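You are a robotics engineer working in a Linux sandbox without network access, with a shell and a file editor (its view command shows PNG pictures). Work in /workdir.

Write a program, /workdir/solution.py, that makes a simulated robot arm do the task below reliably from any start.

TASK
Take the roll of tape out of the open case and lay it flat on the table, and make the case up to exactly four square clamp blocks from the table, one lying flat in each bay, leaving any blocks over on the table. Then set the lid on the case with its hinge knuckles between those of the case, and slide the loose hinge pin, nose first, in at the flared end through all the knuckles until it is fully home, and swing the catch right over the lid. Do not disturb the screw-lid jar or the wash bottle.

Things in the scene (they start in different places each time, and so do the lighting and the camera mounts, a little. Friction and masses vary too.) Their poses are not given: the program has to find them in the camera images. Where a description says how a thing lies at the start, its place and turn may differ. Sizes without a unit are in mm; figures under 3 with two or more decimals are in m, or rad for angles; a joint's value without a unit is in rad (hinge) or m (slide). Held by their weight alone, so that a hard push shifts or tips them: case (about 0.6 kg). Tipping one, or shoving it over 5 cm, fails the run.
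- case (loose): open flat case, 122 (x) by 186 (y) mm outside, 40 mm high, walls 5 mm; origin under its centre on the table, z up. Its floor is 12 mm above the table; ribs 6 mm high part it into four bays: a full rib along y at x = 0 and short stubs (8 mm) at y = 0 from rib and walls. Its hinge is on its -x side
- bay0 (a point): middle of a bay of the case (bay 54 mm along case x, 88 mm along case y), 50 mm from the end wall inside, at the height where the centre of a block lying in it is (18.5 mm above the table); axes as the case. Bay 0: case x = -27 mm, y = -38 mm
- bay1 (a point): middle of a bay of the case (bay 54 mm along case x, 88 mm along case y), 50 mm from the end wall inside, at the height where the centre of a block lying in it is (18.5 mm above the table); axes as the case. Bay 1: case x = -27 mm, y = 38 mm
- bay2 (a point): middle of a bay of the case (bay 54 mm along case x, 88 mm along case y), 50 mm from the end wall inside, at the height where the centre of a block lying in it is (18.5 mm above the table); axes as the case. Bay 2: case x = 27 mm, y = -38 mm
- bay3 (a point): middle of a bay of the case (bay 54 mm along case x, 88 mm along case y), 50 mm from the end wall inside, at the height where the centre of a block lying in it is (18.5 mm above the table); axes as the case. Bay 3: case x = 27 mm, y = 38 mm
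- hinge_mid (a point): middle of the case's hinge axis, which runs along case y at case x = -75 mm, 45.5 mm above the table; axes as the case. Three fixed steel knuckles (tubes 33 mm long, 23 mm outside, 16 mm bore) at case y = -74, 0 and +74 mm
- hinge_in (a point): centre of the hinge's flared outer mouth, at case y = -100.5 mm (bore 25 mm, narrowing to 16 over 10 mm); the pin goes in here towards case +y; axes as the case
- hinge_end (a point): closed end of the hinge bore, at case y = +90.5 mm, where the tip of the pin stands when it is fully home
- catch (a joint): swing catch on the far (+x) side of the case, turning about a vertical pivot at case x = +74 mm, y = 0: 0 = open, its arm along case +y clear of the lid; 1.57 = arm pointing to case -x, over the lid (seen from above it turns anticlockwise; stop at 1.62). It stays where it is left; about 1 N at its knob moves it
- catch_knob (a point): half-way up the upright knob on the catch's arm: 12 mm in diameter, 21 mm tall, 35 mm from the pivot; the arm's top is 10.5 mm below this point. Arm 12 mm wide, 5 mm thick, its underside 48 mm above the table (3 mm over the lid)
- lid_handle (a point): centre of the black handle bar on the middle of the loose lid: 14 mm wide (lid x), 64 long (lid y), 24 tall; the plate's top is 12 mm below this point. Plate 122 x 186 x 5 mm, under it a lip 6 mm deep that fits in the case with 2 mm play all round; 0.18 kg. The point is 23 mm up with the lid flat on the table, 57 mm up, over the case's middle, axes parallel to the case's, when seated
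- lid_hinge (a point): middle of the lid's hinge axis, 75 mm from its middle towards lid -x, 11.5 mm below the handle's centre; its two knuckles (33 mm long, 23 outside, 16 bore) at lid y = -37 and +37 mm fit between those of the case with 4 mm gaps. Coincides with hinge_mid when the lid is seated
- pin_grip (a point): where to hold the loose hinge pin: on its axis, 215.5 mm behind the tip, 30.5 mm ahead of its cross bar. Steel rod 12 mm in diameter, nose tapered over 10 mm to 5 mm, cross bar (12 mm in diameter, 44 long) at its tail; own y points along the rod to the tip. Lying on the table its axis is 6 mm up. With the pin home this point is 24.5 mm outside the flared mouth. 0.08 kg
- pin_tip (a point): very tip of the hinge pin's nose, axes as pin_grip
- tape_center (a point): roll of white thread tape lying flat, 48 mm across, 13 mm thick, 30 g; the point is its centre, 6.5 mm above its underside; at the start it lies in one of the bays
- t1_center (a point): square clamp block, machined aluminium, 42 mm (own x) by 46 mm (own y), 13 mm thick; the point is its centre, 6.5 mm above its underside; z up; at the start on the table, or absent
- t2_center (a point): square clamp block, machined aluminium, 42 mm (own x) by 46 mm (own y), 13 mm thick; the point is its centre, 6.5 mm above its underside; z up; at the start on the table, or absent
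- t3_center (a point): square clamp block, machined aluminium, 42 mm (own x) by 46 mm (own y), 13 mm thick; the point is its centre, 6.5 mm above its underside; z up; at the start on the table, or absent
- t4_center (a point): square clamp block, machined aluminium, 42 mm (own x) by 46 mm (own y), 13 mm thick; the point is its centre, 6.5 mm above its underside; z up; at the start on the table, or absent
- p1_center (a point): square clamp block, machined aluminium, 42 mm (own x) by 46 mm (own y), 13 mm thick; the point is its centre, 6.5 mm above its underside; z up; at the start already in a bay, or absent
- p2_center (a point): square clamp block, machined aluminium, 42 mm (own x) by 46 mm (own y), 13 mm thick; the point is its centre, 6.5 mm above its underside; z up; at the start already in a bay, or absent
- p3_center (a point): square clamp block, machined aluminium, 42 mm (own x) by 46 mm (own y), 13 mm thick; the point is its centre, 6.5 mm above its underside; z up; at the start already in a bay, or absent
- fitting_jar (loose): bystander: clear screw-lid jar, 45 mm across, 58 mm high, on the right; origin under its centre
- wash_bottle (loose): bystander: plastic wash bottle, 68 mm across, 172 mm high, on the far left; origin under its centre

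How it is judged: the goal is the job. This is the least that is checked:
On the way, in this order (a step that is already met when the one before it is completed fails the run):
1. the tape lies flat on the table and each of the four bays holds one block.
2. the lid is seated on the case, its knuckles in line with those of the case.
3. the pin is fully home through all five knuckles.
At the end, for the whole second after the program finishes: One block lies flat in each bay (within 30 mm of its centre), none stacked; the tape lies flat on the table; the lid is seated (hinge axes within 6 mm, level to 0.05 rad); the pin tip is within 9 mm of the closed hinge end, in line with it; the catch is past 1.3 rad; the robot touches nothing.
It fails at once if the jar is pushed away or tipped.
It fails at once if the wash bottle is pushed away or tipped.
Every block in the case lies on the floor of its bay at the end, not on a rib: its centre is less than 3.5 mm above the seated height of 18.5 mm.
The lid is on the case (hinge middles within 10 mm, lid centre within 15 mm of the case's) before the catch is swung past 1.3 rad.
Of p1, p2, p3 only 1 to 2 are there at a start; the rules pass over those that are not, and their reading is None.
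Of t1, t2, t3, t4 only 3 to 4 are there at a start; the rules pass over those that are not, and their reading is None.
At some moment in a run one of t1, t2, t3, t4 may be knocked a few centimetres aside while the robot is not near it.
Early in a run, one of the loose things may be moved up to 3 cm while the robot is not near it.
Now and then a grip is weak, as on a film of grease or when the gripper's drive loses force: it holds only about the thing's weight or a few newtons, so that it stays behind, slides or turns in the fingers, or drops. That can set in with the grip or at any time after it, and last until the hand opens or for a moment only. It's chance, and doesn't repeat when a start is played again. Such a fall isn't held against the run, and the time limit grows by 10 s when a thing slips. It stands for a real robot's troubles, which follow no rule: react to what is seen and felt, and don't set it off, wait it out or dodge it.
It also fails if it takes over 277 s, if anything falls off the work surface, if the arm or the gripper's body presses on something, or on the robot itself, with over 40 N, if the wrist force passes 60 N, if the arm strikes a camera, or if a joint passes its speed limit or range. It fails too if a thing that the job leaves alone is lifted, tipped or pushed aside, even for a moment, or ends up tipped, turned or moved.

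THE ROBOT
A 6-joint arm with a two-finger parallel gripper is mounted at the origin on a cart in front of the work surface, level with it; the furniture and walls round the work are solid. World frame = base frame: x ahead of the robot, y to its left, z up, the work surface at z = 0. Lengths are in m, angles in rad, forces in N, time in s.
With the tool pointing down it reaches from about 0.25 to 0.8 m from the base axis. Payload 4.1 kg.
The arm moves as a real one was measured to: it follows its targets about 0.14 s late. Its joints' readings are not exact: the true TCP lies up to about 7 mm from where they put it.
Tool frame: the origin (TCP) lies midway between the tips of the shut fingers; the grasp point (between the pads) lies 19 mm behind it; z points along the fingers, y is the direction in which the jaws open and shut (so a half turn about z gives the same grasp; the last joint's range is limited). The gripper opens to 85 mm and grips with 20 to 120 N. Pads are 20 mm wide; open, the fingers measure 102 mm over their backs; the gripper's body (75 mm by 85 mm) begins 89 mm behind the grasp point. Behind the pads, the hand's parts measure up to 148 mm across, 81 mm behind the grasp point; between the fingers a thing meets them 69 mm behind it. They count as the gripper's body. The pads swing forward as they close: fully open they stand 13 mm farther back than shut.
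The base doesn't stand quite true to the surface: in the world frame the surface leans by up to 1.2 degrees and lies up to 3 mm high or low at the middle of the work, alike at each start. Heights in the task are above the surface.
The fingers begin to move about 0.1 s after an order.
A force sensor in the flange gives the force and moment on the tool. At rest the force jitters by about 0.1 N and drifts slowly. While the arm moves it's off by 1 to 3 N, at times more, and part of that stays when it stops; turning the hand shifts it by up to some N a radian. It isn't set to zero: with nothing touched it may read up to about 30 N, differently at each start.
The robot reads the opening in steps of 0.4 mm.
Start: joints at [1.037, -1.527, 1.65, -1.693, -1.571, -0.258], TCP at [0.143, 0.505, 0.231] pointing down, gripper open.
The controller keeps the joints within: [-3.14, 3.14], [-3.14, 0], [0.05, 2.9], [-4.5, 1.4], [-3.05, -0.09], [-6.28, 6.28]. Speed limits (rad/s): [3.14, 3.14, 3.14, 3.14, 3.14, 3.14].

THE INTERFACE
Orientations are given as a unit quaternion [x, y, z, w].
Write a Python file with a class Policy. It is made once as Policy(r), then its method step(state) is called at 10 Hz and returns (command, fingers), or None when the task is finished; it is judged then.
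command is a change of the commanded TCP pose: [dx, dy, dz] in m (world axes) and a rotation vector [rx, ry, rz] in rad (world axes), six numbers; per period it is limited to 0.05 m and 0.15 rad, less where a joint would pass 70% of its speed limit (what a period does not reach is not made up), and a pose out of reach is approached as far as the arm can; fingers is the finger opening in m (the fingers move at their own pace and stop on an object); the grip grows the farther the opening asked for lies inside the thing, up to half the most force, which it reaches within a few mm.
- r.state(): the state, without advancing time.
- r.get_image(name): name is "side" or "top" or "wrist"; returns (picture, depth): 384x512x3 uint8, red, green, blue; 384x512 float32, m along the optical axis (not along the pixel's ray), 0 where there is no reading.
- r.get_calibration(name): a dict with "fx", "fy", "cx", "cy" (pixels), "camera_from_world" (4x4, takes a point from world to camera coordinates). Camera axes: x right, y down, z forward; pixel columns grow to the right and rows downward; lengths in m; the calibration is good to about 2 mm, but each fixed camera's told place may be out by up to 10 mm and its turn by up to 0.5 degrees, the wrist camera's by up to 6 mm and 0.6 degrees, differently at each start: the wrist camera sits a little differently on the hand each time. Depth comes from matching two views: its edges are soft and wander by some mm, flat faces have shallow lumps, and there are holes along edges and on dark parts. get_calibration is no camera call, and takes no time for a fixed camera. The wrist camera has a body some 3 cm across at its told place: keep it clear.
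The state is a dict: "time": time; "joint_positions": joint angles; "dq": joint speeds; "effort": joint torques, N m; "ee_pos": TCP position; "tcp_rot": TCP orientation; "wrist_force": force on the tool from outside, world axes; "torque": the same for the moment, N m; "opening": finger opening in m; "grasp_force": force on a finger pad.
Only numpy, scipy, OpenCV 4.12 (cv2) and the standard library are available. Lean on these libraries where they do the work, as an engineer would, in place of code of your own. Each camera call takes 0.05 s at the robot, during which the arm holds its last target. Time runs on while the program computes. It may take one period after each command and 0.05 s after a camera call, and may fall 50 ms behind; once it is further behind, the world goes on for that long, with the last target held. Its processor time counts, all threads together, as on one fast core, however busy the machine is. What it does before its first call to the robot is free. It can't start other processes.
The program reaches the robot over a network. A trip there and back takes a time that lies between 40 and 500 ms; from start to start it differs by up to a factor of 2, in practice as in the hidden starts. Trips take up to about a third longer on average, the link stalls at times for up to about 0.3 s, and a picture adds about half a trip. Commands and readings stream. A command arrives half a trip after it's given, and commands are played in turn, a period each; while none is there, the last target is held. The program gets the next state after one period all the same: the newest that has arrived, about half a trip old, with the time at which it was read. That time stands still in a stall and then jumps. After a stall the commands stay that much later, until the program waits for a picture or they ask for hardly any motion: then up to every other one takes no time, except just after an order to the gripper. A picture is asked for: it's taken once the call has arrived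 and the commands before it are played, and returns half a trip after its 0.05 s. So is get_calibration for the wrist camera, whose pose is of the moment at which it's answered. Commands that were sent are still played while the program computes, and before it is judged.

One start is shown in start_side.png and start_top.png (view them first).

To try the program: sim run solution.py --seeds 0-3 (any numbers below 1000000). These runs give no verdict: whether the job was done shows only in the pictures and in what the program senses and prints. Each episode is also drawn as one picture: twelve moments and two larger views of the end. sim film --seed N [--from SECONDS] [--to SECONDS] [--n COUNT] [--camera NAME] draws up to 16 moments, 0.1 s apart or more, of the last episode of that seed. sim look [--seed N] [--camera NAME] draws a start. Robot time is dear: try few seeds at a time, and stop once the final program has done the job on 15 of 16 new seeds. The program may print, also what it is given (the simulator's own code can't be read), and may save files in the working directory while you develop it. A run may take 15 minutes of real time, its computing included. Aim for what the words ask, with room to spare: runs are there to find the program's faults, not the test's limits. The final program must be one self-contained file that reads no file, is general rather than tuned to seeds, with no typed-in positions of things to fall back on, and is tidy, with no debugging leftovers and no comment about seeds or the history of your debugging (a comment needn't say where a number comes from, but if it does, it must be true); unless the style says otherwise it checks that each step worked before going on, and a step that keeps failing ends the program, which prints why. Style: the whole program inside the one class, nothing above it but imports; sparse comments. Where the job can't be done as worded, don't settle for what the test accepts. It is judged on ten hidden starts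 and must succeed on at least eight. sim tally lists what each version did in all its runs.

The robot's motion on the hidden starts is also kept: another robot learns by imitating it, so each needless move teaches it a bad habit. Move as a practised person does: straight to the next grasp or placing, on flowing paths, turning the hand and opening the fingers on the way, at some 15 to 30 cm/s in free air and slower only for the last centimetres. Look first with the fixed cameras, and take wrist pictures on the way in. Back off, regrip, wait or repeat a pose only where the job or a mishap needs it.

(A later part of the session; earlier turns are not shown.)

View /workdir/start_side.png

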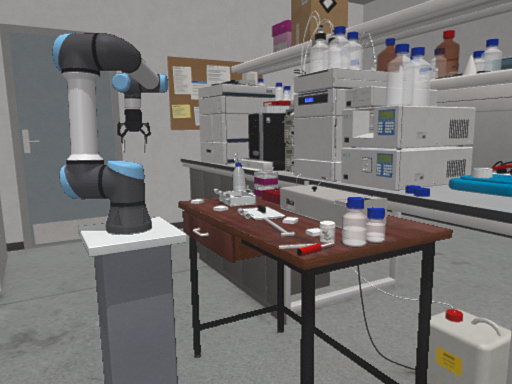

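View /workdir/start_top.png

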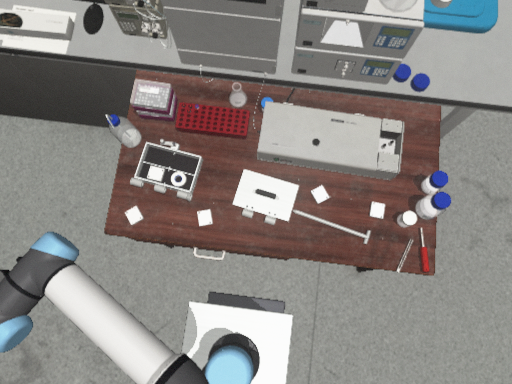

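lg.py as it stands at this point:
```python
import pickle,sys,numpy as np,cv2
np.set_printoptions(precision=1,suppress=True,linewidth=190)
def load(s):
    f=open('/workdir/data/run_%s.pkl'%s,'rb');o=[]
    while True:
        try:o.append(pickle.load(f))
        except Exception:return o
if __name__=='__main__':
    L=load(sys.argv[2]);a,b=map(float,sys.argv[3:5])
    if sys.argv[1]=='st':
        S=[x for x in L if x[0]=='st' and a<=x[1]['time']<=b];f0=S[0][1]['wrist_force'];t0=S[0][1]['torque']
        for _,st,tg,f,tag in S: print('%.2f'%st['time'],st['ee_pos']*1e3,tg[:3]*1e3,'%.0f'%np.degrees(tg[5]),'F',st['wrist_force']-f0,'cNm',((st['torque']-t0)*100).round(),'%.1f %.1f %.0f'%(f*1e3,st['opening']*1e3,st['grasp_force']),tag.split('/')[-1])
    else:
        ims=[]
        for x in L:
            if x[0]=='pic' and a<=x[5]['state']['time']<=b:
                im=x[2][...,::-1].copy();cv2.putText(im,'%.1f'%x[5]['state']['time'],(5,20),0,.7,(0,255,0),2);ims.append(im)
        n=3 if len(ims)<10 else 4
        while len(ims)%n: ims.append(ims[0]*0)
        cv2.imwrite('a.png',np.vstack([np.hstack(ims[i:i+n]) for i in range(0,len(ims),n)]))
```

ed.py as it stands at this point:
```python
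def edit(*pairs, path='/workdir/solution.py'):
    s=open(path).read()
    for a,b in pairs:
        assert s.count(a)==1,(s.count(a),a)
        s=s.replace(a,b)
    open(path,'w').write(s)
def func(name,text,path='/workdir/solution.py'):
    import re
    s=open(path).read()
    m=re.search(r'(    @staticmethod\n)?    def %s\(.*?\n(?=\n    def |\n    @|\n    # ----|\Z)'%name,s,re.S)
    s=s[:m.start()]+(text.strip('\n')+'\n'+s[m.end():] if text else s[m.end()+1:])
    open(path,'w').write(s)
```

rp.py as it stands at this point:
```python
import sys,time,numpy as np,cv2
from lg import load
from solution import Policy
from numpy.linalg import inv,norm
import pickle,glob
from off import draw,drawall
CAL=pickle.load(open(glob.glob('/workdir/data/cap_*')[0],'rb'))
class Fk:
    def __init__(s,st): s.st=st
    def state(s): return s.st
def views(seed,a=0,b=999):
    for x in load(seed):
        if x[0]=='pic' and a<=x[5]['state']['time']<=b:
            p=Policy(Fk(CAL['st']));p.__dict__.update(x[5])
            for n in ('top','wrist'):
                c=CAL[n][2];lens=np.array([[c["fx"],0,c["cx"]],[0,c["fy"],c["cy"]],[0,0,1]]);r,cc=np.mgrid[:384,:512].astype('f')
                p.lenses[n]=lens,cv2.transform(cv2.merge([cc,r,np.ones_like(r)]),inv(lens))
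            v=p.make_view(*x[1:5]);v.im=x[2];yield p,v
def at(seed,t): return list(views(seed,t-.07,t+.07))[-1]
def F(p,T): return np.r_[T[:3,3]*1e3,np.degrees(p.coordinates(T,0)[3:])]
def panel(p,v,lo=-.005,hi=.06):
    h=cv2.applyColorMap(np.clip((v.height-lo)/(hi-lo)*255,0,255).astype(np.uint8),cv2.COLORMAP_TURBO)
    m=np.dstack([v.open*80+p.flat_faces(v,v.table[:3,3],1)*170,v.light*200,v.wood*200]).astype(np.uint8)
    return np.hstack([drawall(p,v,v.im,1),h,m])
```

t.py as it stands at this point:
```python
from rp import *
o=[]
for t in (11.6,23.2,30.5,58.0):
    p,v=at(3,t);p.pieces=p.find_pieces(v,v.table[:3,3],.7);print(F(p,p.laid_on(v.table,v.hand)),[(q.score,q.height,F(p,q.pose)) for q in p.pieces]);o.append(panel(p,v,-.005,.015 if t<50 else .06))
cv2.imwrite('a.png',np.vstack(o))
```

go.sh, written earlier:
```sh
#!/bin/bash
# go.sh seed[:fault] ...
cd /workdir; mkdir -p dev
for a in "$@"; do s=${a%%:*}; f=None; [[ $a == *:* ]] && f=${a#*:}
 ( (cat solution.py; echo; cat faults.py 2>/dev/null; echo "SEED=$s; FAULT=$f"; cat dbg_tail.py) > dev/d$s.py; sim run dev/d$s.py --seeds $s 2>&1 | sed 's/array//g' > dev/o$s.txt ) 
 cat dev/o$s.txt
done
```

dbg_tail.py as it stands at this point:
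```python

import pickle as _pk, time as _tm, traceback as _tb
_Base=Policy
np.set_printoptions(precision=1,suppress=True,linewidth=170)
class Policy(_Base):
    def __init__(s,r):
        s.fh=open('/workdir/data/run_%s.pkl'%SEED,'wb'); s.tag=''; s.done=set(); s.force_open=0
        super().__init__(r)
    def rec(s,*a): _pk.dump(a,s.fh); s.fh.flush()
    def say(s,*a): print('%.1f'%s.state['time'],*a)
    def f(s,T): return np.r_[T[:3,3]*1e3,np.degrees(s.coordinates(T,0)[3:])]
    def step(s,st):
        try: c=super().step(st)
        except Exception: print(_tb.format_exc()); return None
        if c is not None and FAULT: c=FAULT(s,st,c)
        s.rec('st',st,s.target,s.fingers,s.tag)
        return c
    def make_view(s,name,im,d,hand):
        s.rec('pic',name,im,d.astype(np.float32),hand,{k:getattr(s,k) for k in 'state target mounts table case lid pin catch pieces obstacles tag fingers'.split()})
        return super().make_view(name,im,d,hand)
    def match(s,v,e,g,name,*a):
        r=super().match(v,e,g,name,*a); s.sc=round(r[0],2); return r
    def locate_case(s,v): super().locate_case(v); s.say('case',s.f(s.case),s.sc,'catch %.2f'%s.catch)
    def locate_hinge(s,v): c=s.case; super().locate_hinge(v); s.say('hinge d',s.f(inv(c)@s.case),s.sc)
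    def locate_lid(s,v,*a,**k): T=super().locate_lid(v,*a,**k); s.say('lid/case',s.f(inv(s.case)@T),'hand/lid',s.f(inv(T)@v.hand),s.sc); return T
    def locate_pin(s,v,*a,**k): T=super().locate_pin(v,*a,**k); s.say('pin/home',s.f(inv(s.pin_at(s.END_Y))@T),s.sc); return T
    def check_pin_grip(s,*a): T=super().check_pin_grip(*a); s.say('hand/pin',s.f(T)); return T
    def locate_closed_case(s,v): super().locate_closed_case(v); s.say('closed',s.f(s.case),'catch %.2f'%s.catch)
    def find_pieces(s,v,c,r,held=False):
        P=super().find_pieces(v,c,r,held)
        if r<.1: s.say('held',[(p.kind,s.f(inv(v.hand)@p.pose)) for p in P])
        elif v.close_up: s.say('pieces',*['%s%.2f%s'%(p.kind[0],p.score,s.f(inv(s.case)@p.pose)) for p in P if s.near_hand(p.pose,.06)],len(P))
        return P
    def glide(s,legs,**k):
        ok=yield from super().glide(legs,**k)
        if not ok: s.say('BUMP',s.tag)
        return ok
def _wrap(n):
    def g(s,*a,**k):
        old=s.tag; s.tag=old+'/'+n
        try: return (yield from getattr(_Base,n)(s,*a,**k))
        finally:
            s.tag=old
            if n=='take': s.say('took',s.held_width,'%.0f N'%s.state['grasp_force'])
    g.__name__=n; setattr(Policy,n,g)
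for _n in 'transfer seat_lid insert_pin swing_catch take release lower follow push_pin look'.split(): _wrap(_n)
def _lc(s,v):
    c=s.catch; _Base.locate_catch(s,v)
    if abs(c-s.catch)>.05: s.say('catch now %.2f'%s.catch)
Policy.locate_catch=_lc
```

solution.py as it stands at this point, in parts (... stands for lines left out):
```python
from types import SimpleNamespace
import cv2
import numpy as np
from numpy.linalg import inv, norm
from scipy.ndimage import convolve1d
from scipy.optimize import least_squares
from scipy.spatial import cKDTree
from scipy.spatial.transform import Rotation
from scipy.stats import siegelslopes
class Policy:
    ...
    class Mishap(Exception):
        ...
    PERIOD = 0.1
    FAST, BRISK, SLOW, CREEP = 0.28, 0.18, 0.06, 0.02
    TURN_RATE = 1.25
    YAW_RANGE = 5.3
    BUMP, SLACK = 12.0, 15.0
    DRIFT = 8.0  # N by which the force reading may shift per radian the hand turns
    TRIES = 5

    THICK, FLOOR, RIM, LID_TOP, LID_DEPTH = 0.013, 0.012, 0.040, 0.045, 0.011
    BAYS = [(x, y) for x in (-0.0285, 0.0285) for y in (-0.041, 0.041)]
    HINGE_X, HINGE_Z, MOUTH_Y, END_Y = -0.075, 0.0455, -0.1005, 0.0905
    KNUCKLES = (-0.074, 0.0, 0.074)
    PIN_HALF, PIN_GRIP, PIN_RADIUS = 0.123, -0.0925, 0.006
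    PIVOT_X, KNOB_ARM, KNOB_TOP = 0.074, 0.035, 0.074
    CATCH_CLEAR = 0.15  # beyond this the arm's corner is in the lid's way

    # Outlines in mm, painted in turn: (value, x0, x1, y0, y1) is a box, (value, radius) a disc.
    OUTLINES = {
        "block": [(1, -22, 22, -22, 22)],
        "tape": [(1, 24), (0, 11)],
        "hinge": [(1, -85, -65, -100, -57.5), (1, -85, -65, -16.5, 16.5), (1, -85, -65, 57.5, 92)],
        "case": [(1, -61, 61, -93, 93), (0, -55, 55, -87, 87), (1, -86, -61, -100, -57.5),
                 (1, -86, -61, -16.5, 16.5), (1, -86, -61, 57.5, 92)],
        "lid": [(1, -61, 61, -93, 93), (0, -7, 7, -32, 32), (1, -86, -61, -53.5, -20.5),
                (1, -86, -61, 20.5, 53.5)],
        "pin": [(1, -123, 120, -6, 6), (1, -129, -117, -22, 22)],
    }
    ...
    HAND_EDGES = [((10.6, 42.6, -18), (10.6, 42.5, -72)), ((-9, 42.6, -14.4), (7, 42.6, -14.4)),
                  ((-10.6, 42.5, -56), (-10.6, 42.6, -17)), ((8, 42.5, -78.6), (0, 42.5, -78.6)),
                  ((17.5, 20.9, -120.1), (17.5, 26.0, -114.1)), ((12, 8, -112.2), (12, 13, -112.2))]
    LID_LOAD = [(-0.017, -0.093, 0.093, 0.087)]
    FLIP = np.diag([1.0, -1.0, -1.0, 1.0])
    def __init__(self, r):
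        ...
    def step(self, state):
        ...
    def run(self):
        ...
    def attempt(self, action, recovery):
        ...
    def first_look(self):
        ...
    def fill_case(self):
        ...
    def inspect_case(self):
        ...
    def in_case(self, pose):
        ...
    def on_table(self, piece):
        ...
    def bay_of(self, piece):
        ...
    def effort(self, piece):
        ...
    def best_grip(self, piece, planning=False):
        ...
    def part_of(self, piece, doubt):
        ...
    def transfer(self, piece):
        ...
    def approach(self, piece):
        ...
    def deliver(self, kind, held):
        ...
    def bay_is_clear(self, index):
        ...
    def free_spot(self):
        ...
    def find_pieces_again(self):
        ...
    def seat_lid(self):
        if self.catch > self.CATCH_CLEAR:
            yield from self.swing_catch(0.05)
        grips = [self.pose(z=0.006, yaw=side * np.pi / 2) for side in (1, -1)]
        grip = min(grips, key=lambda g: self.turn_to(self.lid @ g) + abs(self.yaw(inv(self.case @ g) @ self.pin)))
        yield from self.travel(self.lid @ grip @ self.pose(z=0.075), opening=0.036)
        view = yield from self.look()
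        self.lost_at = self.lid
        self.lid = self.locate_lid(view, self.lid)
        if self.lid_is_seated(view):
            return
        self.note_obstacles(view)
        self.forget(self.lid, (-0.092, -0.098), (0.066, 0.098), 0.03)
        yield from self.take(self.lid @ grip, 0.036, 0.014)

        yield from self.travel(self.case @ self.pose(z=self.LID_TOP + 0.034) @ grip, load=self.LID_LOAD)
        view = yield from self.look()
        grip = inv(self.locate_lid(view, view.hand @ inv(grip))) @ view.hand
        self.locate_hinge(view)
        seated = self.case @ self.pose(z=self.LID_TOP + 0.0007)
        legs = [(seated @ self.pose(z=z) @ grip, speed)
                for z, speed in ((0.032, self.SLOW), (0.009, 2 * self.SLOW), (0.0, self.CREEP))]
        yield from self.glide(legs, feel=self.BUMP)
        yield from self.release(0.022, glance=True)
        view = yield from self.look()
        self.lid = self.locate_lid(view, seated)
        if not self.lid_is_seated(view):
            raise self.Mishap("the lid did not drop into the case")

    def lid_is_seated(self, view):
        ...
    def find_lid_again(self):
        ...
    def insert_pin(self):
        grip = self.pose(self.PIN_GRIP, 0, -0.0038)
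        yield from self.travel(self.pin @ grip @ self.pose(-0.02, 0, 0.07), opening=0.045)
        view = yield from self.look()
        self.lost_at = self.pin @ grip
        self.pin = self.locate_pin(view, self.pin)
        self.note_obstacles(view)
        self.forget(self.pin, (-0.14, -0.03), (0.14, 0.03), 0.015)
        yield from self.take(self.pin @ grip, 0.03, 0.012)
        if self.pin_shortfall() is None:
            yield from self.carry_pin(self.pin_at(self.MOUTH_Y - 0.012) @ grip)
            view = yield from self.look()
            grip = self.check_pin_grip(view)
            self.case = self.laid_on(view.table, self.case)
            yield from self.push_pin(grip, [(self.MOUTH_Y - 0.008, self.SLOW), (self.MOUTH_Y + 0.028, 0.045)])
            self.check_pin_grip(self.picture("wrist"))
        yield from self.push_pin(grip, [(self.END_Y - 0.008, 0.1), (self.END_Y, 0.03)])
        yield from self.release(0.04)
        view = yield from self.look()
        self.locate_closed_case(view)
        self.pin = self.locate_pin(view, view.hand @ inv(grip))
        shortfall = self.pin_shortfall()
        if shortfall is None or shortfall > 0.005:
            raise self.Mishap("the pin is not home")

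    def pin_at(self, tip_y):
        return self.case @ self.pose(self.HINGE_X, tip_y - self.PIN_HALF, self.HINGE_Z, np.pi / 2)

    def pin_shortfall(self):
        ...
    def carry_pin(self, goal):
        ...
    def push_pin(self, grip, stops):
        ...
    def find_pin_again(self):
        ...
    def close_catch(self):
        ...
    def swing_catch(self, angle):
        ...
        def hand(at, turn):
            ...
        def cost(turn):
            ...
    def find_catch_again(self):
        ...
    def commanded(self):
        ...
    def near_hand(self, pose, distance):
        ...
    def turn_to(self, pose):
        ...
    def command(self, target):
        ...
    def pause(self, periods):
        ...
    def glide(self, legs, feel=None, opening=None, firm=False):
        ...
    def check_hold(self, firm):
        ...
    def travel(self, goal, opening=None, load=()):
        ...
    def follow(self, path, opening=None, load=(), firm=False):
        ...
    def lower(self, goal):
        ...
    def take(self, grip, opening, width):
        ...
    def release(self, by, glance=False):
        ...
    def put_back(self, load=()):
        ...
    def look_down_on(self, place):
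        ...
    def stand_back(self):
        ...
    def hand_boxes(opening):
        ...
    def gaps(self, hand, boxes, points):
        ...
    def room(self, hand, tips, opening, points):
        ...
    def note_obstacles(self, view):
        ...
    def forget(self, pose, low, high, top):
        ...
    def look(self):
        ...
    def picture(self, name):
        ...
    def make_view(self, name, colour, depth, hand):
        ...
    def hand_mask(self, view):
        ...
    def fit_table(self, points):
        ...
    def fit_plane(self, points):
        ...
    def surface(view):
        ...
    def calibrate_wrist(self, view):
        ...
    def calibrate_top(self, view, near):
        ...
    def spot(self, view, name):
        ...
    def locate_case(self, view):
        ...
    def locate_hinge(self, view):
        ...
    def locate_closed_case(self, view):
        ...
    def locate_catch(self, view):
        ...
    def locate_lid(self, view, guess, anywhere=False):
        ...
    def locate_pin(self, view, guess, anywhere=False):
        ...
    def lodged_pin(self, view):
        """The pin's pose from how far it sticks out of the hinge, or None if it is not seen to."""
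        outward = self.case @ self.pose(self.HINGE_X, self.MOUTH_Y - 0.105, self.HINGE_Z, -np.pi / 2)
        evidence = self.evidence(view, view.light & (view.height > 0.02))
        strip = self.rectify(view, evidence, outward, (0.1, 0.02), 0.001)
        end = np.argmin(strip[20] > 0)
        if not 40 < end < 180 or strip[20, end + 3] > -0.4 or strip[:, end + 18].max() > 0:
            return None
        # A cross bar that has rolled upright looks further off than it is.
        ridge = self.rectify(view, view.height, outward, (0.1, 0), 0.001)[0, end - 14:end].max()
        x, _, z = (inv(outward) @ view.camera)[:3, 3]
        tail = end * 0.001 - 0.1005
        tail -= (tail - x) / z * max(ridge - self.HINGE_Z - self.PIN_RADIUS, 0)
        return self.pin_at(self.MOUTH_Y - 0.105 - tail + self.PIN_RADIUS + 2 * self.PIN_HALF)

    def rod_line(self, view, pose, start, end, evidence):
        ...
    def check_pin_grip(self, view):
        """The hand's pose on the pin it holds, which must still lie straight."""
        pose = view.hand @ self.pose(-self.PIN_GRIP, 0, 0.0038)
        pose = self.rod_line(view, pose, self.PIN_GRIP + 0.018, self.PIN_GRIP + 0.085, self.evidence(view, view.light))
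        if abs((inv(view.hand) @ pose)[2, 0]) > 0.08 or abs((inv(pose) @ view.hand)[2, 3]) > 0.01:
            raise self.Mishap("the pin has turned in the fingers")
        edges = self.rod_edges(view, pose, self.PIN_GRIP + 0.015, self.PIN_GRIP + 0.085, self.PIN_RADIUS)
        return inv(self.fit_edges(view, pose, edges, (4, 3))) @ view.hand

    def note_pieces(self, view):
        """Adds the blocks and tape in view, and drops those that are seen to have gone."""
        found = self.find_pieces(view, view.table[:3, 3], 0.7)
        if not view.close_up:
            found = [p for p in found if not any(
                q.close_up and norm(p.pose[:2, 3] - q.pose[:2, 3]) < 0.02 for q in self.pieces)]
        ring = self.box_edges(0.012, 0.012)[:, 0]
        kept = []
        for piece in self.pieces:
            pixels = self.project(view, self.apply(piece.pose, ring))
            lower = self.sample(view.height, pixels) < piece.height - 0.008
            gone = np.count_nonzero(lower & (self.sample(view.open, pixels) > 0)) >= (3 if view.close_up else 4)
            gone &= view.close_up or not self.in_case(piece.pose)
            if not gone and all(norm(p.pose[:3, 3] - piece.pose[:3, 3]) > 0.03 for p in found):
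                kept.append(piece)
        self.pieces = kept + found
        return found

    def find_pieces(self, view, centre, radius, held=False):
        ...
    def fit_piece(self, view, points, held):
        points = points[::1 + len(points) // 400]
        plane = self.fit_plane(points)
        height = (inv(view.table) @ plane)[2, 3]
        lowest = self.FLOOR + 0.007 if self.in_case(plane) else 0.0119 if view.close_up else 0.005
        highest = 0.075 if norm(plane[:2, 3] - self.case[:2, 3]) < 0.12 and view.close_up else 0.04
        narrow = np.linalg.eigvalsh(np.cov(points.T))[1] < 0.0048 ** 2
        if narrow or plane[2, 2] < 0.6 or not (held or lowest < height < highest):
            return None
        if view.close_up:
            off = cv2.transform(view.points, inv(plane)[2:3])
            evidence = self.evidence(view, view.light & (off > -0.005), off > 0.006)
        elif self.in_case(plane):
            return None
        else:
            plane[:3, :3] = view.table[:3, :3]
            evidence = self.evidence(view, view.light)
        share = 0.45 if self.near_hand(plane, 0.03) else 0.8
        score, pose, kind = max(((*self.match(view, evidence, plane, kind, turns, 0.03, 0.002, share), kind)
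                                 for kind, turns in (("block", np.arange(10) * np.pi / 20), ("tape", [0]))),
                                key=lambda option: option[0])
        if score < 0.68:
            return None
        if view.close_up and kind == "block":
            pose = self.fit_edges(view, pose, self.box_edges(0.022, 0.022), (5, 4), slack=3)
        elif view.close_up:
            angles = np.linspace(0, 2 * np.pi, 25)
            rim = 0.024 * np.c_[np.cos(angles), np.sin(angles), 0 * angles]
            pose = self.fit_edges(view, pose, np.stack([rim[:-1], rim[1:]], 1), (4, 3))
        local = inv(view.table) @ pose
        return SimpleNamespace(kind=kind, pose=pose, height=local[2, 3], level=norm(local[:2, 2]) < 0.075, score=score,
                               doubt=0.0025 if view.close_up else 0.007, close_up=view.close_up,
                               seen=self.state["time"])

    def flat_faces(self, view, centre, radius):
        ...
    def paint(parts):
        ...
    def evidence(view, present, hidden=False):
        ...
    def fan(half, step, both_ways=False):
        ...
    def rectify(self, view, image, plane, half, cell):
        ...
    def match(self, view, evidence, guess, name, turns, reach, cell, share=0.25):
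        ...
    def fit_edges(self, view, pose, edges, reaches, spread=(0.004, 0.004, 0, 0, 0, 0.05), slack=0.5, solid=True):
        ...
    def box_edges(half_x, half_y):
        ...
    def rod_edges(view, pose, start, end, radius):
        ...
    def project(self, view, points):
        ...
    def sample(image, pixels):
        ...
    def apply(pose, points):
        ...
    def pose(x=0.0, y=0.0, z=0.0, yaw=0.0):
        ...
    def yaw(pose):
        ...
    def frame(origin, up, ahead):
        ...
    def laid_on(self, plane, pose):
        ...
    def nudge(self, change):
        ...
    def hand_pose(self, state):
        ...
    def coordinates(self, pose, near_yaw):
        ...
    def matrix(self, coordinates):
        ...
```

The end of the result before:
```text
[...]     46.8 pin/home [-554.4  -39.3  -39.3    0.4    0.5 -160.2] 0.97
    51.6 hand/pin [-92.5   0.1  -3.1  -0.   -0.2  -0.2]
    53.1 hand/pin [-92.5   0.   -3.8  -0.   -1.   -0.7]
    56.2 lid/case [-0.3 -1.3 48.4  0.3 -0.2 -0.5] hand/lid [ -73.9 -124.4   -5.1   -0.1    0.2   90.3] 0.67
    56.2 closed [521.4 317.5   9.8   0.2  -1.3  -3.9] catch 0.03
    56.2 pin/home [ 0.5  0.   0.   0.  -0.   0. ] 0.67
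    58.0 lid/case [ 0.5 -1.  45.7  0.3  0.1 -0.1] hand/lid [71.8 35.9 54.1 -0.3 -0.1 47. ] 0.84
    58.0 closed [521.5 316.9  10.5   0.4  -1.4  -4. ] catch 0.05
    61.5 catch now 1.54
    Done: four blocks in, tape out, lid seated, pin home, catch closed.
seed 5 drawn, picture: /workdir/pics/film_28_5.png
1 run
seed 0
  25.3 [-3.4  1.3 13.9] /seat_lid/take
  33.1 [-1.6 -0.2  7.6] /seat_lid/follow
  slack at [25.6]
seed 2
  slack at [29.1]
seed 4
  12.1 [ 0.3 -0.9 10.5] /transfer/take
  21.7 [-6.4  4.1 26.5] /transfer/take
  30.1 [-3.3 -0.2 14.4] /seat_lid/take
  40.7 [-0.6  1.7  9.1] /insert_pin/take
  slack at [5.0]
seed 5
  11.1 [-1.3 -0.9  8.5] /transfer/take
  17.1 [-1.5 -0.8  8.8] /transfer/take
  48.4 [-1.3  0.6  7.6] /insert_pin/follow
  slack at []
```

```bash
cd /workdir; head -24 dev/o4.txt; sed -n 12,26p dev/o5.txt; python3 lg.py st 4 21.2 22; python3 lg.py st 4 42.8 47.4 | cut -c1-130 | awk 'NR%2'; python3 lg.py pic 4 6 18; cp a.png b.png; python3 lg.py pic 5 18 22; python3 -c "
import cv2,numpy as np
a,b=cv2.imread('a.png'),cv2.imread('b.png');w=min(a.shape[1],b.shape[1]);cv2.imwrite('a.png',np.vstack([b[:,:w],a[:,:w]]))"
```

View /workdir/a.png

```text
seed 4: ran (55.19 s, 0.31 s of it while the program computed)
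  peaks (forces smoothed over 0.04 s; joint_speed as a share of its limit): {'wrist_N': 15.84, 'joint_speed': 0.39}
  printed:
    2.8 catch now 0.05
    2.8 case [513.  344.   11.5   0.5  -1.4  -8. ] 0.74 catch 0.05
    2.8 pieces b0.82[-26.4 -38.8  25.    0.1   0.   90. ] 3
    4.9 took 0.042228 62 N
    7.2 held [('tape', ([ 0.9, -0. , 10.6,  0.5, -0.2,  7.6]))]
    8.6 pieces t0.97[  79.5 -159.9   11.4   -0.3   -0.1    7.8] 1
    10.7 pieces b0.92[-136.5  -76.5   13.3    0.1    0.    53.5] 3
    12.2 took 0.037536 60 N
    14.1 held [('block', ([-0.8,  0.1,  9.9, -0.4,  0.3, 89.1]))]
    14.1 case [513.  343.9  11.4   0.5  -1.4  -8.1] 0.76 catch 0.05
    15.5 pieces b0.71[-28.6  40.9  24.7  -0.4  -0.1  90. ] 3
    15.5 s, fill_case: the tape is not in sight
    17.2 case [513.5 343.7  11.    0.5  -1.4  -8. ] 0.76 catch 0.04
    17.2 pieces b0.85[-26.5 -38.7  25.    0.   -0.2  90. ] b0.84[-28.3  40.7  25.   -0.3  -0.3  89.7] 4
    20.3 pieces b0.89[  12.3 -581.7   12.3   -0.7    0.1   41.1] 2
    21.8 took 0.037536 60 N
    25.1 held [('block', ([ 0.7,  0.4, 10.1,  0.2,  0.2, 89.3]))]
    25.1 case [513.3 343.1  11.7   0.5  -1.4  -8.1] 0.74 catch 0.04
    26.5 pieces b0.78[28.5 41.  24.1 -0.1 -0.1 89.9] 2
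    28.7 lid/case [ -46.4 -261.8    9.8   -0.3    0.  -162.1] hand/lid [  6.2 -11.4  82.9  -0.6  -0.6  88.4] 0.94
    30.2 took 0.009775 62 N
    12.8 held [('block', ([ 0.6, -0.7, 10.3,  0.2, -0.5,  2.6]))]
    12.8 case [520.1 316.9  10.6   0.4  -1.3  -3.8] 0.74 catch 0.18
    14.2 pieces b0.69[-28.4 -41.1  24.8   0.1  -0.1   1.3] 2
    15.8 pieces b0.92[-135.6  -55.2   13.6   -0.     0.2   29.7] 2
    17.2 took 0.037536 60 N
    18.9 held [('block', ([-0.2, -0.1, 10. , -0.3, -0.3, 88.6]))]
    18.9 case [520.7 317.5  11.1   0.5  -1.3  -3.7] 0.69 catch 0.18
    20.2 pieces b0.81[26.8 38.2 24.8  0.1 -0.1 88.2] 2
    20.2 s, fill_case: the block is not where it was put
    21.9 case [521.6 317.9  11.1   0.5  -1.3  -3.8] 0.78 catch 0.18
    21.9 pieces b0.84[-28.9  40.3  25.    0.1  -0.4  -0. ] 3
    24.8 pieces b0.89[  20.  -517.7   12.1   -0.5    0.2   71.7] 2
    26.3 took 0.037536 61 N
    29.1 held [('block', ([ 1.1, -1.4, 10.2, -0.4,  0. ,  1.5]))]
    29.1 case [520.  316.   10.2   0.4  -1.3  -3.7] 0.74 catch 0.16
21.21 [ 444.7 -234.1   16.4] [ 445.  -234.2    4.8] 33 F [0. 0. 0.] cNm [0. 0. 0.] 63.0 63.0 0 lower
21.31 [ 444.8 -234.1    9.8] [ 445.  -234.2    5.3] 33 F [0.2 0.6 0.6] cNm [ 1. -0. -2.] 32.0 63.0 0 take
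21.41 [ 444.9 -234.1    6.6] [ 445.  -234.2    5.8] 33 F [-0.1  0.5  0.4] cNm [ 2. -1. -1.] 32.0 63.0 0 take
21.51 [ 444.9 -234.2    5.3] [ 445.  -234.2    5.8] 33 F [-0.4  1.   0.7] cNm [ 2. -0. -1.] 32.0 63.0 0 take
21.61 [ 445.  -234.2    5.3] [ 445.  -234.2    5.8] 33 F [-0.5  0.5  0.7] cNm [ 2. -0. -2.] 32.0 50.8 0 take
21.70 [ 445.2 -234.5    6. ] [ 445.  -234.2    5.8] 33 F [-6.6  4.3 27.1] cNm [155. 177.   2.] 32.0 37.9 57 take
21.81 [ 445.4 -234.5    6.3] [ 445.  -234.2    7.3] 33 F [0.2 0.2 7.4] cNm [ 2. -6. -1.] 32.0 37.5 60 follow
21.90 [ 445.4 -234.5    6.3] [ 445.  -234.1   13.2] 33 F [0.6 0.2 7.1] cNm [ -1. -12.  -0.] 32.0 37.5 60 follow
42.83 [392.2  16.4  46.8] [392.9  27.4  47.3] 82 F [0. 0. 0.] cNm [0. 0. 0.] 0.0 5.9 61 look
43.27 [392.8  27.4  47.2] [393.2  29.4  47.1] 82 F [-0.8 -0.1 -0.4] cNm [-17.   1.  -2.] 0.0 5.9 61 push_pin
43.47 [392.9  27.9  47.2] [394.3  36.7  46.7] 82 F [-1.2 -0.  -0.1] cNm [-16.   1.  -2.] 0.0 5.9 61 push_pin
43.67 [393.6  32.   46.9] [395.6  45.5  46.7] 82 F [-2.   0.2  0.3] cNm [-17.   2.  -2.] 0.0 5.9 61 push_pin
43.88 [394.8  39.9  46.7] [396.8  54.2  46.7] 82 F [-0.6 -0.6 -1.2] cNm [-18.   0.  -2.] 0.0 5.9 61 push_pin
44.07 [395.9  48.2  46.7] [398.   62.6  46.7] 82 F [-0.7  1.  -0.2] cNm [-16.  -1.  -1.] 0.0 5.9 61 push_pin
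44.27 [397.1  56.9  46.6] [398.6  67.   46.8] 82 F [-2.8 -0.4 -0.2] cNm [-23.  23.  12.] 0.0 5.9 61 push_pin
44.48 [398.1  64.4  46.7] [398.8  68.1  46.8] 82 F [-2.2  0.7  0.4] cNm [-15.  26.  13.] 0.0 5.9 61 push_pin
44.88 [398.5  67.5  46.7] [400.1  77.6  46.8] 82 F [-1.9  0.1  0.2] cNm [-21.  26.  14.] 0.0 5.9 61 push_pin
45.08 [399.   70.7  46.7] [402.7  95.7  46.9] 82 F [-2.3 -0.3 -0.9] cNm [-24.  27.  17.] 0.0 5.9 61 push_pin
45.28 [401.   84.2  46.7] [405.3 114.7  46.9] 82 F [-1.9 -0.2  0.3] cNm [-23.  24.  13.] 0.0 5.9 61 push_pin
45.48 [403.5 101.8  46.8] [408.  133.6  47. ] 82 F [-2.1  0.5 -0. ] cNm [-19.  18.  10.] 0.0 5.9 61 push_pin
45.67 [406.1 120.7  46.9] [410.7 152.5  47. ] 82 F [-2.4 -1.3  0.1] cNm [-19.  18.   7.] 0.0 5.9 61 push_pin
45.88 [409.  140.4  46.9] [413.4 171.5  47.1] 82 F [-2.3 -0.5  0.5] cNm [-16.  17.   5.] 0.0 5.9 61 push_pin
46.08 [411.5 158.5  47. ] [416.  190.4  47.2] 82 F [-2.6  0.4  1.6] cNm [-13.  17.   4.] 0.0 5.9 61 push_pin
46.27 [414.2 177.5  47.1] [418.7 208.9  47.2] 82 F [-2.9 -0.8  1.1] cNm [-14.  23.   5.] 0.0 5.9 61 push_pin
46.48 [416.8 196.4  47.2] [420.5 222.   47.3] 82 F [-2.9  0.2  1.7] cNm [-12.  38.   8.] 0.0 5.9 61 push_pin
46.68 [419.2 213.9  47.2] [421.3 227.5  47.3] 82 F [-3.7  0.9  2.6] cNm [-10.  61.  11.] 0.0 5.9 61 push_pin
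46.88 [420.6 223.9  47.2] [421.5 228.7  47.3] 82 F [-3.3  0.4  2.3] cNm [-12.  66.   9.] 0.0 5.9 61 push_pin
47.08 [421.2 227.9  47.3] [421.5 228.7  47.3] 82 F [-3.6 -0.6  2.5] cNm [-18.  69.   9.] 45.9 5.9 61 release
47.27 [421.4 228.7  47.3] [421.5 228.7  47.3] 82 F [-1.5 -0.8  1.1] cNm [-12.  -2.  -2.] 45.9 18.0 0 release
```

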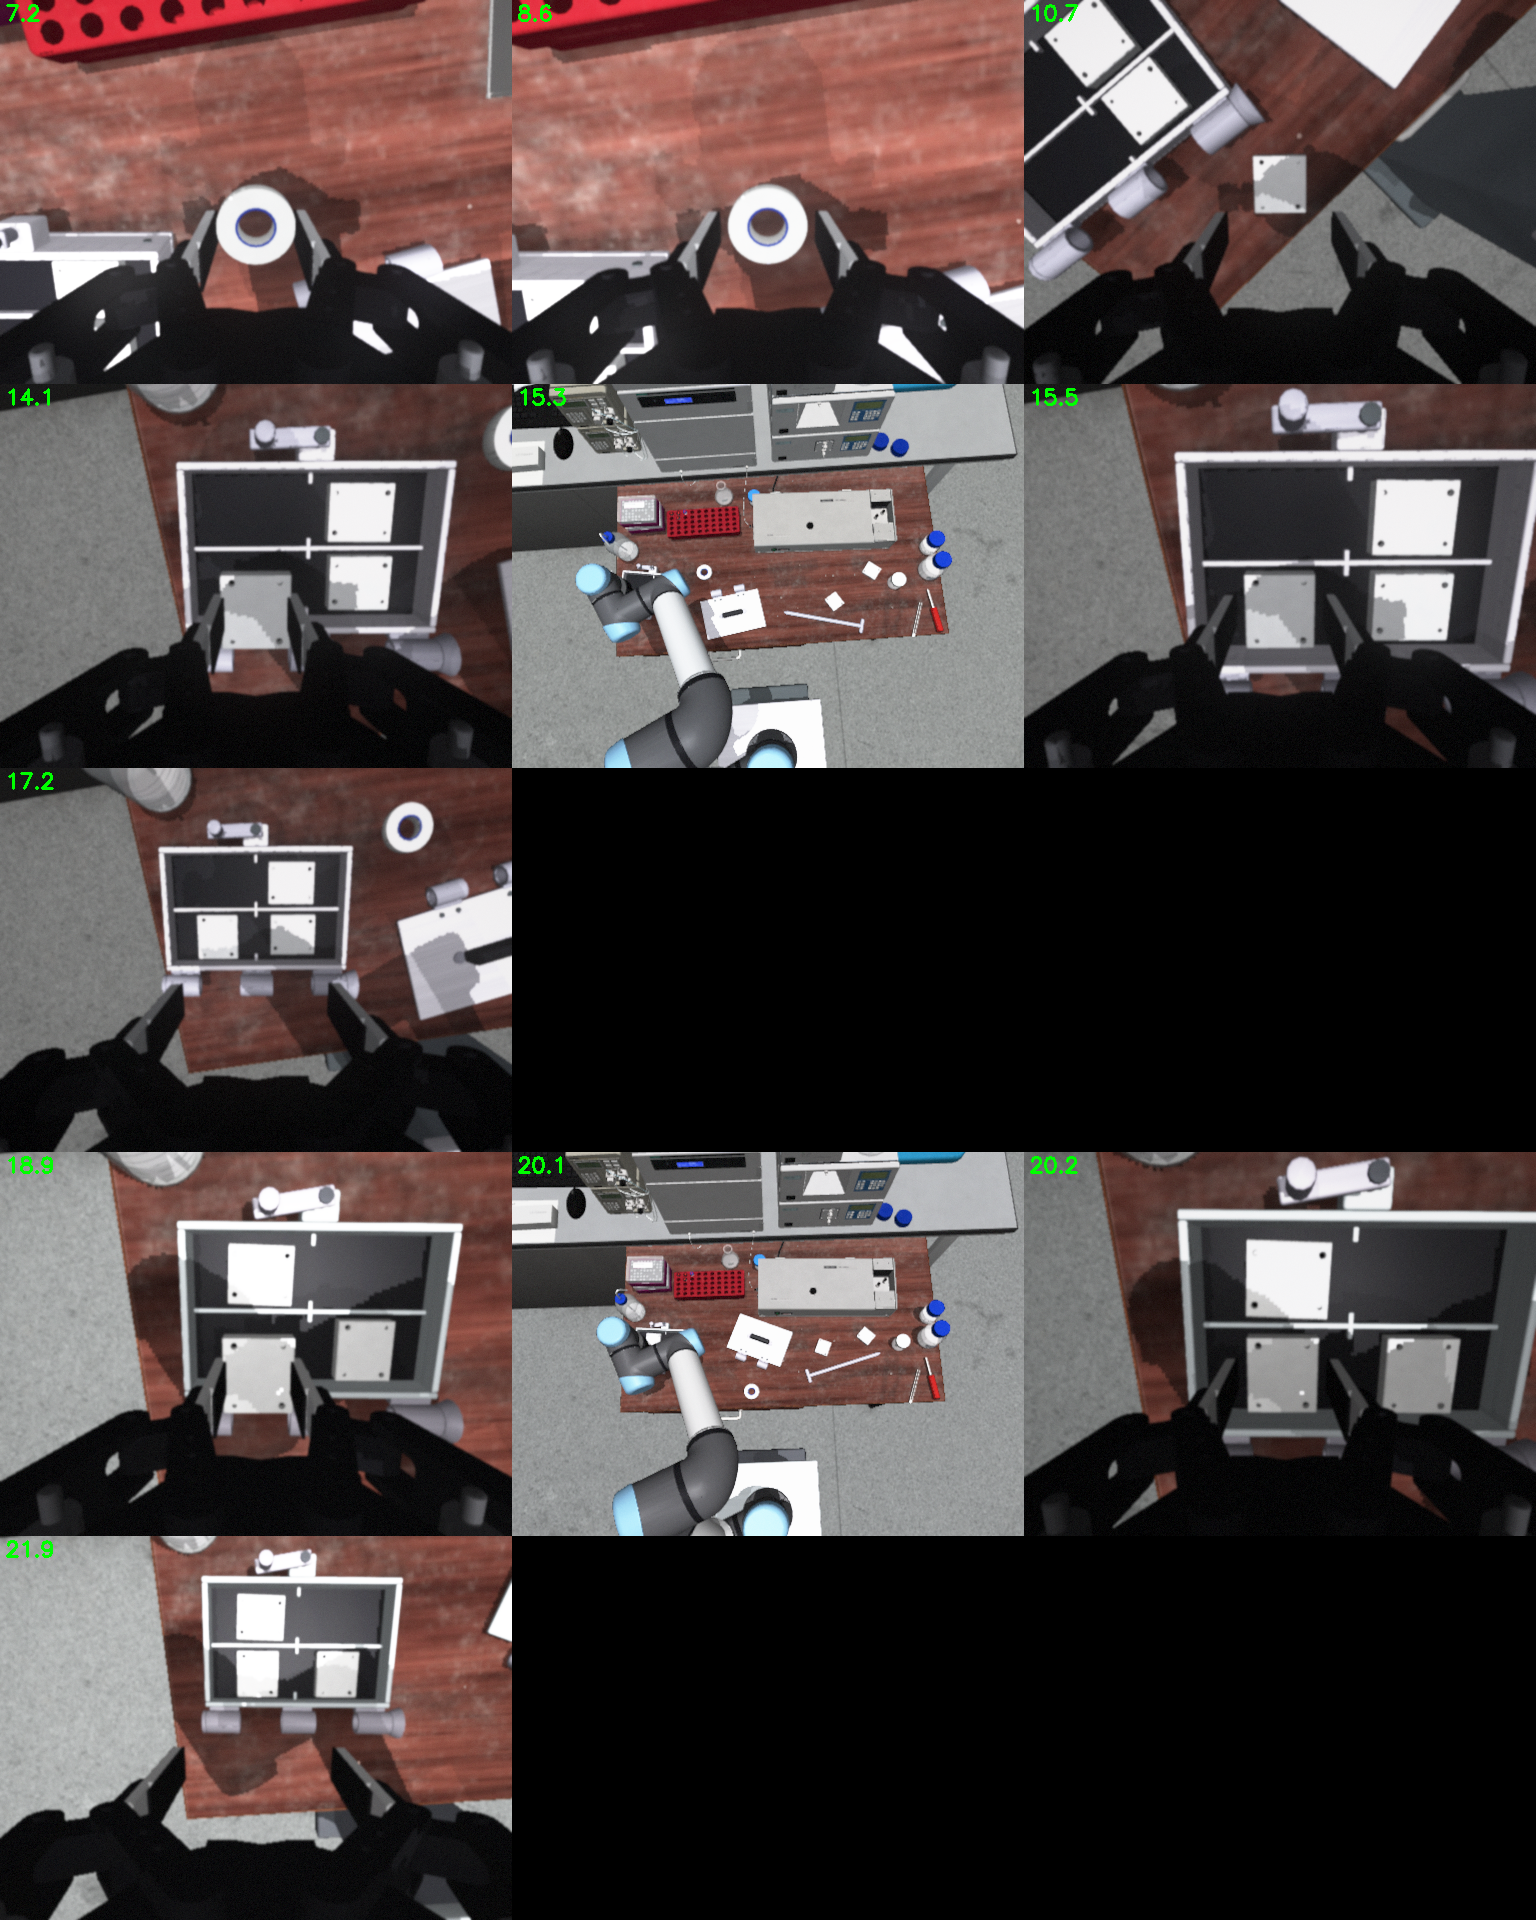

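```bash
cd /workdir; cat > e5.py <<'E'
from ed import *
edit(('''        ring = self.box_edges(0.012, 0.012)[:, 0]
''','''        face = np.array([(x, y, 0) for x in (-0.013, 0, 0.013) for y in (-0.013, 0, 0.013)])
'''),
('''            pixels = self.project(view, self.apply(piece.pose, ring))
            lower = self.sample(view.height, pixels) < piece.height - 0.008
            gone = np.count_nonzero(lower & (self.sample(view.open, pixels) > 0)) >= (3 if view.close_up else 4)
            gone &= view.close_up or not self.in_case(piece.pose)
''','''            pixels = self.project(view, self.apply(piece.pose, face))
            bare = self.sample(view.height < piece.height - 0.008 if view.close_up else view.wood, pixels)
            gone = (bare * self.sample(view.open, pixels)).sum() >= (5 if view.close_up else 8)
'''),
('''            evidence = self.evidence(view, view.light & (off > -0.005), off > 0.006)''','''            evidence = self.evidence(view, view.light & (off > -0.004), cv2.dilate(off, np.ones((5, 5))) > 0.005)'''),
('''        share = 0.45 if self.near_hand(plane, 0.03) else 0.8
''','''        share, least = (0.4, 0.55) if self.near_hand(plane, 0.03) else (0.7, 0.7)
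'''),('if score < 0.68:','if score < least:'),
('''            self.case = self.laid_on(view.table, self.case)
            yield from self.push_pin(grip, [(self.MOUTH_Y - 0.008, self.SLOW), (self.MOUTH_Y + 0.028, 0.045)])
''','''            yield from self.push_pin(self.laid_on(view.table, self.case), grip,
                                     [(self.MOUTH_Y - 0.008, self.SLOW), (self.MOUTH_Y + 0.028, 0.045)])
'''),
('''        yield from self.push_pin(grip, [(self.END_Y''','''        else:
            yield from self.push_pin(self.case, grip, [(self.END_Y - self.pin_shortfall(), self.SLOW)])
        yield from self.push_pin(self.case, grip, [(self.END_Y'''),
('self.PIN_GRIP + 0.018, self.PIN_GRIP + 0.085, self.evidence','self.PIN_GRIP + 0.02, self.PIN_GRIP + 0.12, self.evidence'),
('self.PIN_GRIP + 0.015, self.PIN_GRIP + 0.085, self.PIN_RADIUS','self.PIN_GRIP + 0.015, self.PIN_GRIP + 0.12, self.PIN_RADIUS'),
('key=lambda g: self.turn_to(self.lid @ g) + abs(self.yaw(inv(self.case @ g) @ self.pin)))','key=lambda g: self.turn_to(self.lid @ g) + 0.7 * abs(self.yaw(inv(self.case @ g) @ self.pin)))'),
('CATCH_CLEAR = 0.15','CATCH_CLEAR = 0.14'),
('return self.case @ self.pose(self.HINGE_X, tip_y','return self.pose(self.HINGE_X, tip_y'),
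('self.carry_pin(self.pin_at(','self.carry_pin(self.case @ self.pin_at('),
('return self.pin_at(self.MOUTH_Y - 0.105','return self.case @ self.pin_at(self.MOUTH_Y - 0.105'),
)
func('push_pin','''
    def push_pin(self, case, grip, stops):
        yield from self.glide([(case @ self.pin_at(y) @ grip, speed) for y, speed in stops], feel=0.6 * self.BUMP)
''')
E
python3 e5.py; sed -i 's/inv(s.pin_at(s.END_Y))/inv(s.case@s.pin_at(s.END_Y))/' dbg_tail.py
cat > t.py <<'E'
from rp import *
for s in range(6):
  for p,v in views(s):
    if v.close_up and 'transfer' in p.tag or 2<p.state['time']<3.5:
        held=p.state['grasp_force']>1
        P=p.find_pieces(v,v.hand[:3,3],.036,True) if held else p.find_pieces(v,v.table[:3,3],.7)
        print(s,'%.1f'%p.state['time'],'H' if held else ' ',*['%s%s%.2f/%.1f'%('*' if p.near_hand(q.pose,.03) else '',q.kind[0],q.score,q.height*1e3) for q in P])
E
python3 t.py
cat > faults.py <<'E'
def faults(*specs):
    """spec: (tag, nth grip with that tag, delay, extra opening over the held width, periods)"""
    mem=dict(n={},was=False,t0=0,left={})
    def f(s,st,c):
        key=s.tag.split('/')[1] if s.tag else ''
        if 'swing_catch' in s.tag: key='catch'
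        if s.holding and not mem['was']: mem['n'][key]=mem['n'].get(key,0)+1; mem['t0']=st['time']
        mem['was']=s.holding
        for i,(tag,n,delay,extra,k) in enumerate(specs):
            if s.holding and tag in key and mem['n'].get(key)==n and st['time']-mem['t0']>=delay and mem['left'].setdefault(i,k)>0:
                if mem['left'][i]==k: s.say('INJECT',tag)
                mem['left'][i]-=1
                return c[0],s.held_width+extra
        return c
    return f
E
./go.sh "6:faults(('transfer',1,.4,.016,3),('transfer',3,.9,.016,3),('lid',1,1.1,.016,3),('pin',1,.8,.016,3))" "7:faults(('transfer',2,1.0,.016,3),('lid',1,2.4,.016,3),('pin',1,2.7,.016,3))" | grep -v -E " (took|case) "
```

```text
0 3.0   b0.87/25.0 b0.89/24.9 b0.93/12.9 t0.98/25.0
0 6.9 H *t0.97/48.8
0 8.2   b0.73/25.0 *t0.98/13.0
0 10.0   b0.88/25.0 b0.75/24.8 *b0.92/13.0 t0.93/12.9
0 13.1 H *b0.95/81.0
0 14.4   b0.87/24.9 b0.90/25.0 *b0.79/24.9
0 16.8   *b0.90/12.9 t0.83/12.9
0 20.6 H *b0.94/80.6
0 21.9   b0.95/25.0 *b0.77/24.9
1 3.1   *b0.89/24.9 b0.95/12.9 t0.94/24.9
1 7.0 H *t0.98/48.7
1 8.2   b0.84/25.0 *t0.97/13.0
1 10.3   b0.92/25.0 b0.94/13.0 *b0.89/13.0 t0.96/13.0
1 14.7 H *b0.92/81.1
1 16.0   *b0.88/25.0
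1 17.9   b0.82/24.9 *b0.93/12.9
1 21.0 H *b0.90/81.0
1 22.4   b0.88/24.9 b0.85/24.9 *b0.82/24.9
1 25.1   *b0.92/12.9
1 29.4 H *b0.91/80.3
1 30.7   b0.85/25.0 *b0.93/24.9
2 2.8   b0.90/24.9 b0.90/25.0 b0.95/13.0 t0.96/25.2
2 7.1 H *t0.98/51.4
2 8.3   *t0.98/13.0
2 10.8   b0.87/25.0 b0.94/13.0 *b0.93/13.0
2 13.7 H *b0.92/81.0
2 15.1   b0.89/25.1 b0.90/25.1 *b0.82/25.1
2 17.1   b0.94/25.0 *b0.92/13.0
2 20.7 H *b0.92/81.1
2 22.0   b0.84/25.0 *b0.93/25.0
3 2.9   b0.94/25.0 t0.97/25.1
3 6.4 H *t0.96/42.9
3 7.6   *t0.97/13.0
3 9.3   b0.92/12.9 *b0.92/12.9 t0.95/12.9
3 12.4 H *b0.91/80.5
3 13.7   b0.92/24.9 *b0.83/24.9 t0.96/13.0
3 15.5   b0.79/25.0 *b0.92/13.0
3 18.5 H *b0.89/80.9
3 19.9   b0.88/25.0 b0.92/24.9 *b0.81/25.0
3 22.3   *b0.93/12.8 b0.90/12.9
3 26.6 H *b0.88/80.8
3 27.9   *b0.92/25.0 b0.86/24.9
4 2.8   b0.87/25.0 b0.86/25.0 t0.96/24.9
4 7.2 H *t0.97/52.5
4 8.6   *t0.97/13.1
4 10.7   b0.88/25.0 b0.88/25.0 *b0.91/13.0
4 14.1 H *b0.92/80.0
4 15.5   b0.87/25.0 b0.91/24.9 *b0.77/25.0
4 20.3   b0.96/12.9 *b0.88/13.0
4 25.1 H *b0.91/80.9
4 26.5   b0.84/25.0 *b0.80/24.9
5 2.7   b0.90/24.9 b0.96/12.9 t0.95/25.1
5 7.0 H *t0.96/50.5
5 8.3   b0.95/13.0 *t0.96/13.0
5 9.8   *b0.90/13.0 b0.80/12.9
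5 12.8 H *b0.88/80.9
5 14.2   b0.86/25.0 *b0.74/25.0
5 15.8   b0.84/25.0 *b0.91/13.0
5 18.9 H *b0.92/79.8
5 20.2   b0.84/25.0 *b0.70/25.0 b0.89/24.9
5 24.8   b0.94/13.0 *b0.87/13.0
5 29.1 H *b0.90/80.8
5 30.4   b0.85/25.0 *b0.79/25.0
seed 6: ran (86.01 s, 0.68 s of it while the program computed)
  peaks (forces smoothed over 0.04 s; joint_speed as a share of its limit): {'wrist_N': 53.64, 'joint_speed': 0.38}
  printed:
    3.1 catch now 0.21
    3.1 pieces b0.91[-26.2  35.7  24.9  -0.1   0.5  -0.6] t0.96[-25.5 -37.2  25.    0.3  -0.1   1.6] 3
    5.5 INJECT transfer
    6.2 s, fill_case: it slipped out of the fingers
    7.6 pieces 3
    9.0 pieces t0.96[-26.7 -45.1  24.4  -0.   -0.3   1.8] 2
    12.2 held [('tape', ([-0.4, -0. , 10.2, -0.2,  0.1,  1.5]))]
    13.7 pieces t0.97[-170.   -69.9   12.9   -0.     0.     2.1] 2
    14.9 BUMP /transfer/take/lower
    14.9 s, fill_case: the fingers met something on the way down
    16.6 pieces t0.96[-162.3  -33.9   13.4   -0.1   -0.2    1.6] 3
    19.8 INJECT transfer
    20.7 held []
    20.8 s, fill_case: it slipped out of the fingers
    22.1 pieces 3
    24.6 pieces b0.92[ -24.  -388.7   10.9   -0.1    0.1   23.2] 2
    28.6 held [('block', ([ 2.1, -4.3, 10.7,  0.2,  0. ,  0.7]))]
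    29.9 pieces b0.74[ 28.5 -41.1  25.   -0.3  -0.2   0.1] 1
    33.1 pieces b0.90[ -43.  -559.3   11.6   -0.3    0.4   51.1] 1
    37.9 held [('block', ([ 0.8, -0.3, 10.4, -0.1,  0.2,  0.7]))]
    39.2 pieces b0.81[28.3 40.9 24.4  0.1  0.3 -0.1] 2
    42.8 catch now 0.03
    45.1 lid/case [-115.  -236.7   10.5   -0.4    0.2 -153.2] hand/lid [ -4.  -12.3  84.9  -0.3  -0.2  89.3] 0.95
    47.7 INJECT lid
    48.4 s, seat_lid: it slipped out of the fingers
    49.7 lid/case [ -96.4 -200.    10.7   -0.2    0.2 -109.6] hand/lid [-35.1 -27.1 158.6   0.1  -0.2 126.4] 0.9
    51.1 lid/case [ -97.3 -199.7   10.5   -0.3    0.2 -109.6] hand/lid [ 0.1  0.9 81.5 -0.   0.1 90. ] 0.94
    53.2 s, seat_lid: it slipped out of the fingers
    54.5 lid/case [ -96.9 -199.9   10.6   -0.3    0.2 -109.5] hand/lid [  1.2 -40.5 158.6   0.    0.1  91.5] 0.18
    55.6 lid/case [ -97.3 -199.9   10.8   -0.3    0.2 -109.6] hand/lid [-0.  -0.3 82.2 -0.  -0.  90.1] 0.95
    60.2 lid/case [-0.4 -0.6 78.3  0.   0.   0.1] hand/lid [ 0.2  0.5  7.1 -0.  -0.  89.9] 0.93
    60.2 hinge d [ 0.6 -1.1  0.  -0.   0.1  0. ] 0.94
    61.9 lid/case [-0.3 -0.1 44.5 -0.   0.  -0.1] hand/lid [ 0.5  0.6  8.3 -0.  -0.  90. ] 0.71
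    61.9 hinge d [-0.2  0.1 -0.5 -0.   0.   0.1] 0.79
    65.0 pin/home [-473.3   39.3  -41.2    0.6    0.5   -0. ] 0.92
    67.3 INJECT pin
    67.6 s, insert_pin: the grip has gone slack
    68.0 s, insert_pin: it slipped out of the fingers
    69.8 pin/home [-336.    16.9  -40.7    0.3    0.4    0. ] 0.95
    71.2 pin/home [-334.4   18.7  -41.3    0.5    0.4    0. ] 0.99
    74.2 hand/pin [-92.5   0.   -3.5   0.   -0.4   0.1]
    75.7 hand/pin [-92.5  -0.   -3.1  -0.   -0.5  -0.5]
    78.6 lid/case [-1.5  0.1 44.2 -0.1  0.1 -0.2] hand/lid [ -73.1 -125.3   -2.6    0.6   -0.1   90.2] 0.68
    78.6 closed [555.3 250.8   9.9   0.2  -1.3  -1.8] catch 0.03
    78.6 pin/home [-0.5  0.   0.   0.  -0.   0. ] 0.68
    80.3 lid/case [ 1.8 -1.1 45.8  0.2 -0.1  0. ] hand/lid [70.8 35.8 53.9 -0.2  0.1 91.6] 0.65
    80.3 closed [557.3 250.1  10.6   0.4  -1.4  -1.6] catch 0.06
    83.8 catch now 1.57
    Done: four blocks in, tape out, lid seated, pin home, catch closed.
seed 6 drawn, picture: /workdir/pics/film_29_6.png
1 run
seed 7: stopped at 26.32 s: the force at the wrist passed 60 N (26.32 s, 0.13 s of it while the program computed)
  peaks (forces smoothed over 0.04 s; joint_speed as a share of its limit): {'wrist_N': 60.51, 'joint_speed': 0.46}
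  printed:
    2.8 pieces b0.86[-27.4 -35.7  24.8  -0.1  -0.6   1. ] t0.96[-25.5  37.5  24.9   0.6   0.4   4.8] 4
    6.5 held [('tape', ([ 1. , -0.2,  9.7, -0.1, -0.3,  5.2]))]
    7.7 pieces t0.98[-160.5   89.8   13.4    0.1   -0.2    5. ] 2
    10.3 INJECT transfer
    10.9 held []
    11.0 s, fill_case: it slipped out of the fingers
    12.7 pieces b0.88[-26.5  44.2  24.8  -0.3  -0.1  15.9] 4
    14.2 pieces b0.91[-165.9 -106.5   13.5   -0.1   -0.2    7.6] 2
    17.6 held [('block', ([ 1. , -0. ,  9.5, -0. , -0.4, 89.9]))]
    18.9 pieces b0.87[ 28.4 -41.1  24.5   0.1  -0.1  89.9] 2
    21.5 lid/case [ -43.  -265.2   10.2   -0.2    0.1   15.3] hand/lid [ 0.6 14.5 84.2  0.5  0.  90.4] 0.93
    25.5 lid/case [-0.9 -0.6 79.1 -0.   0.1 -0. ] hand/lid [ 0.6  0.3  7.   0.  -0.1 90. ] 0.91
    25.5 hinge d [ 2.4  0.3  0.9  0.1 -0.  -0.1] 0.94
    25.6 INJECT lid
seed 7 drawn, picture: /workdir/pics/film_30_7.png
1 run
```

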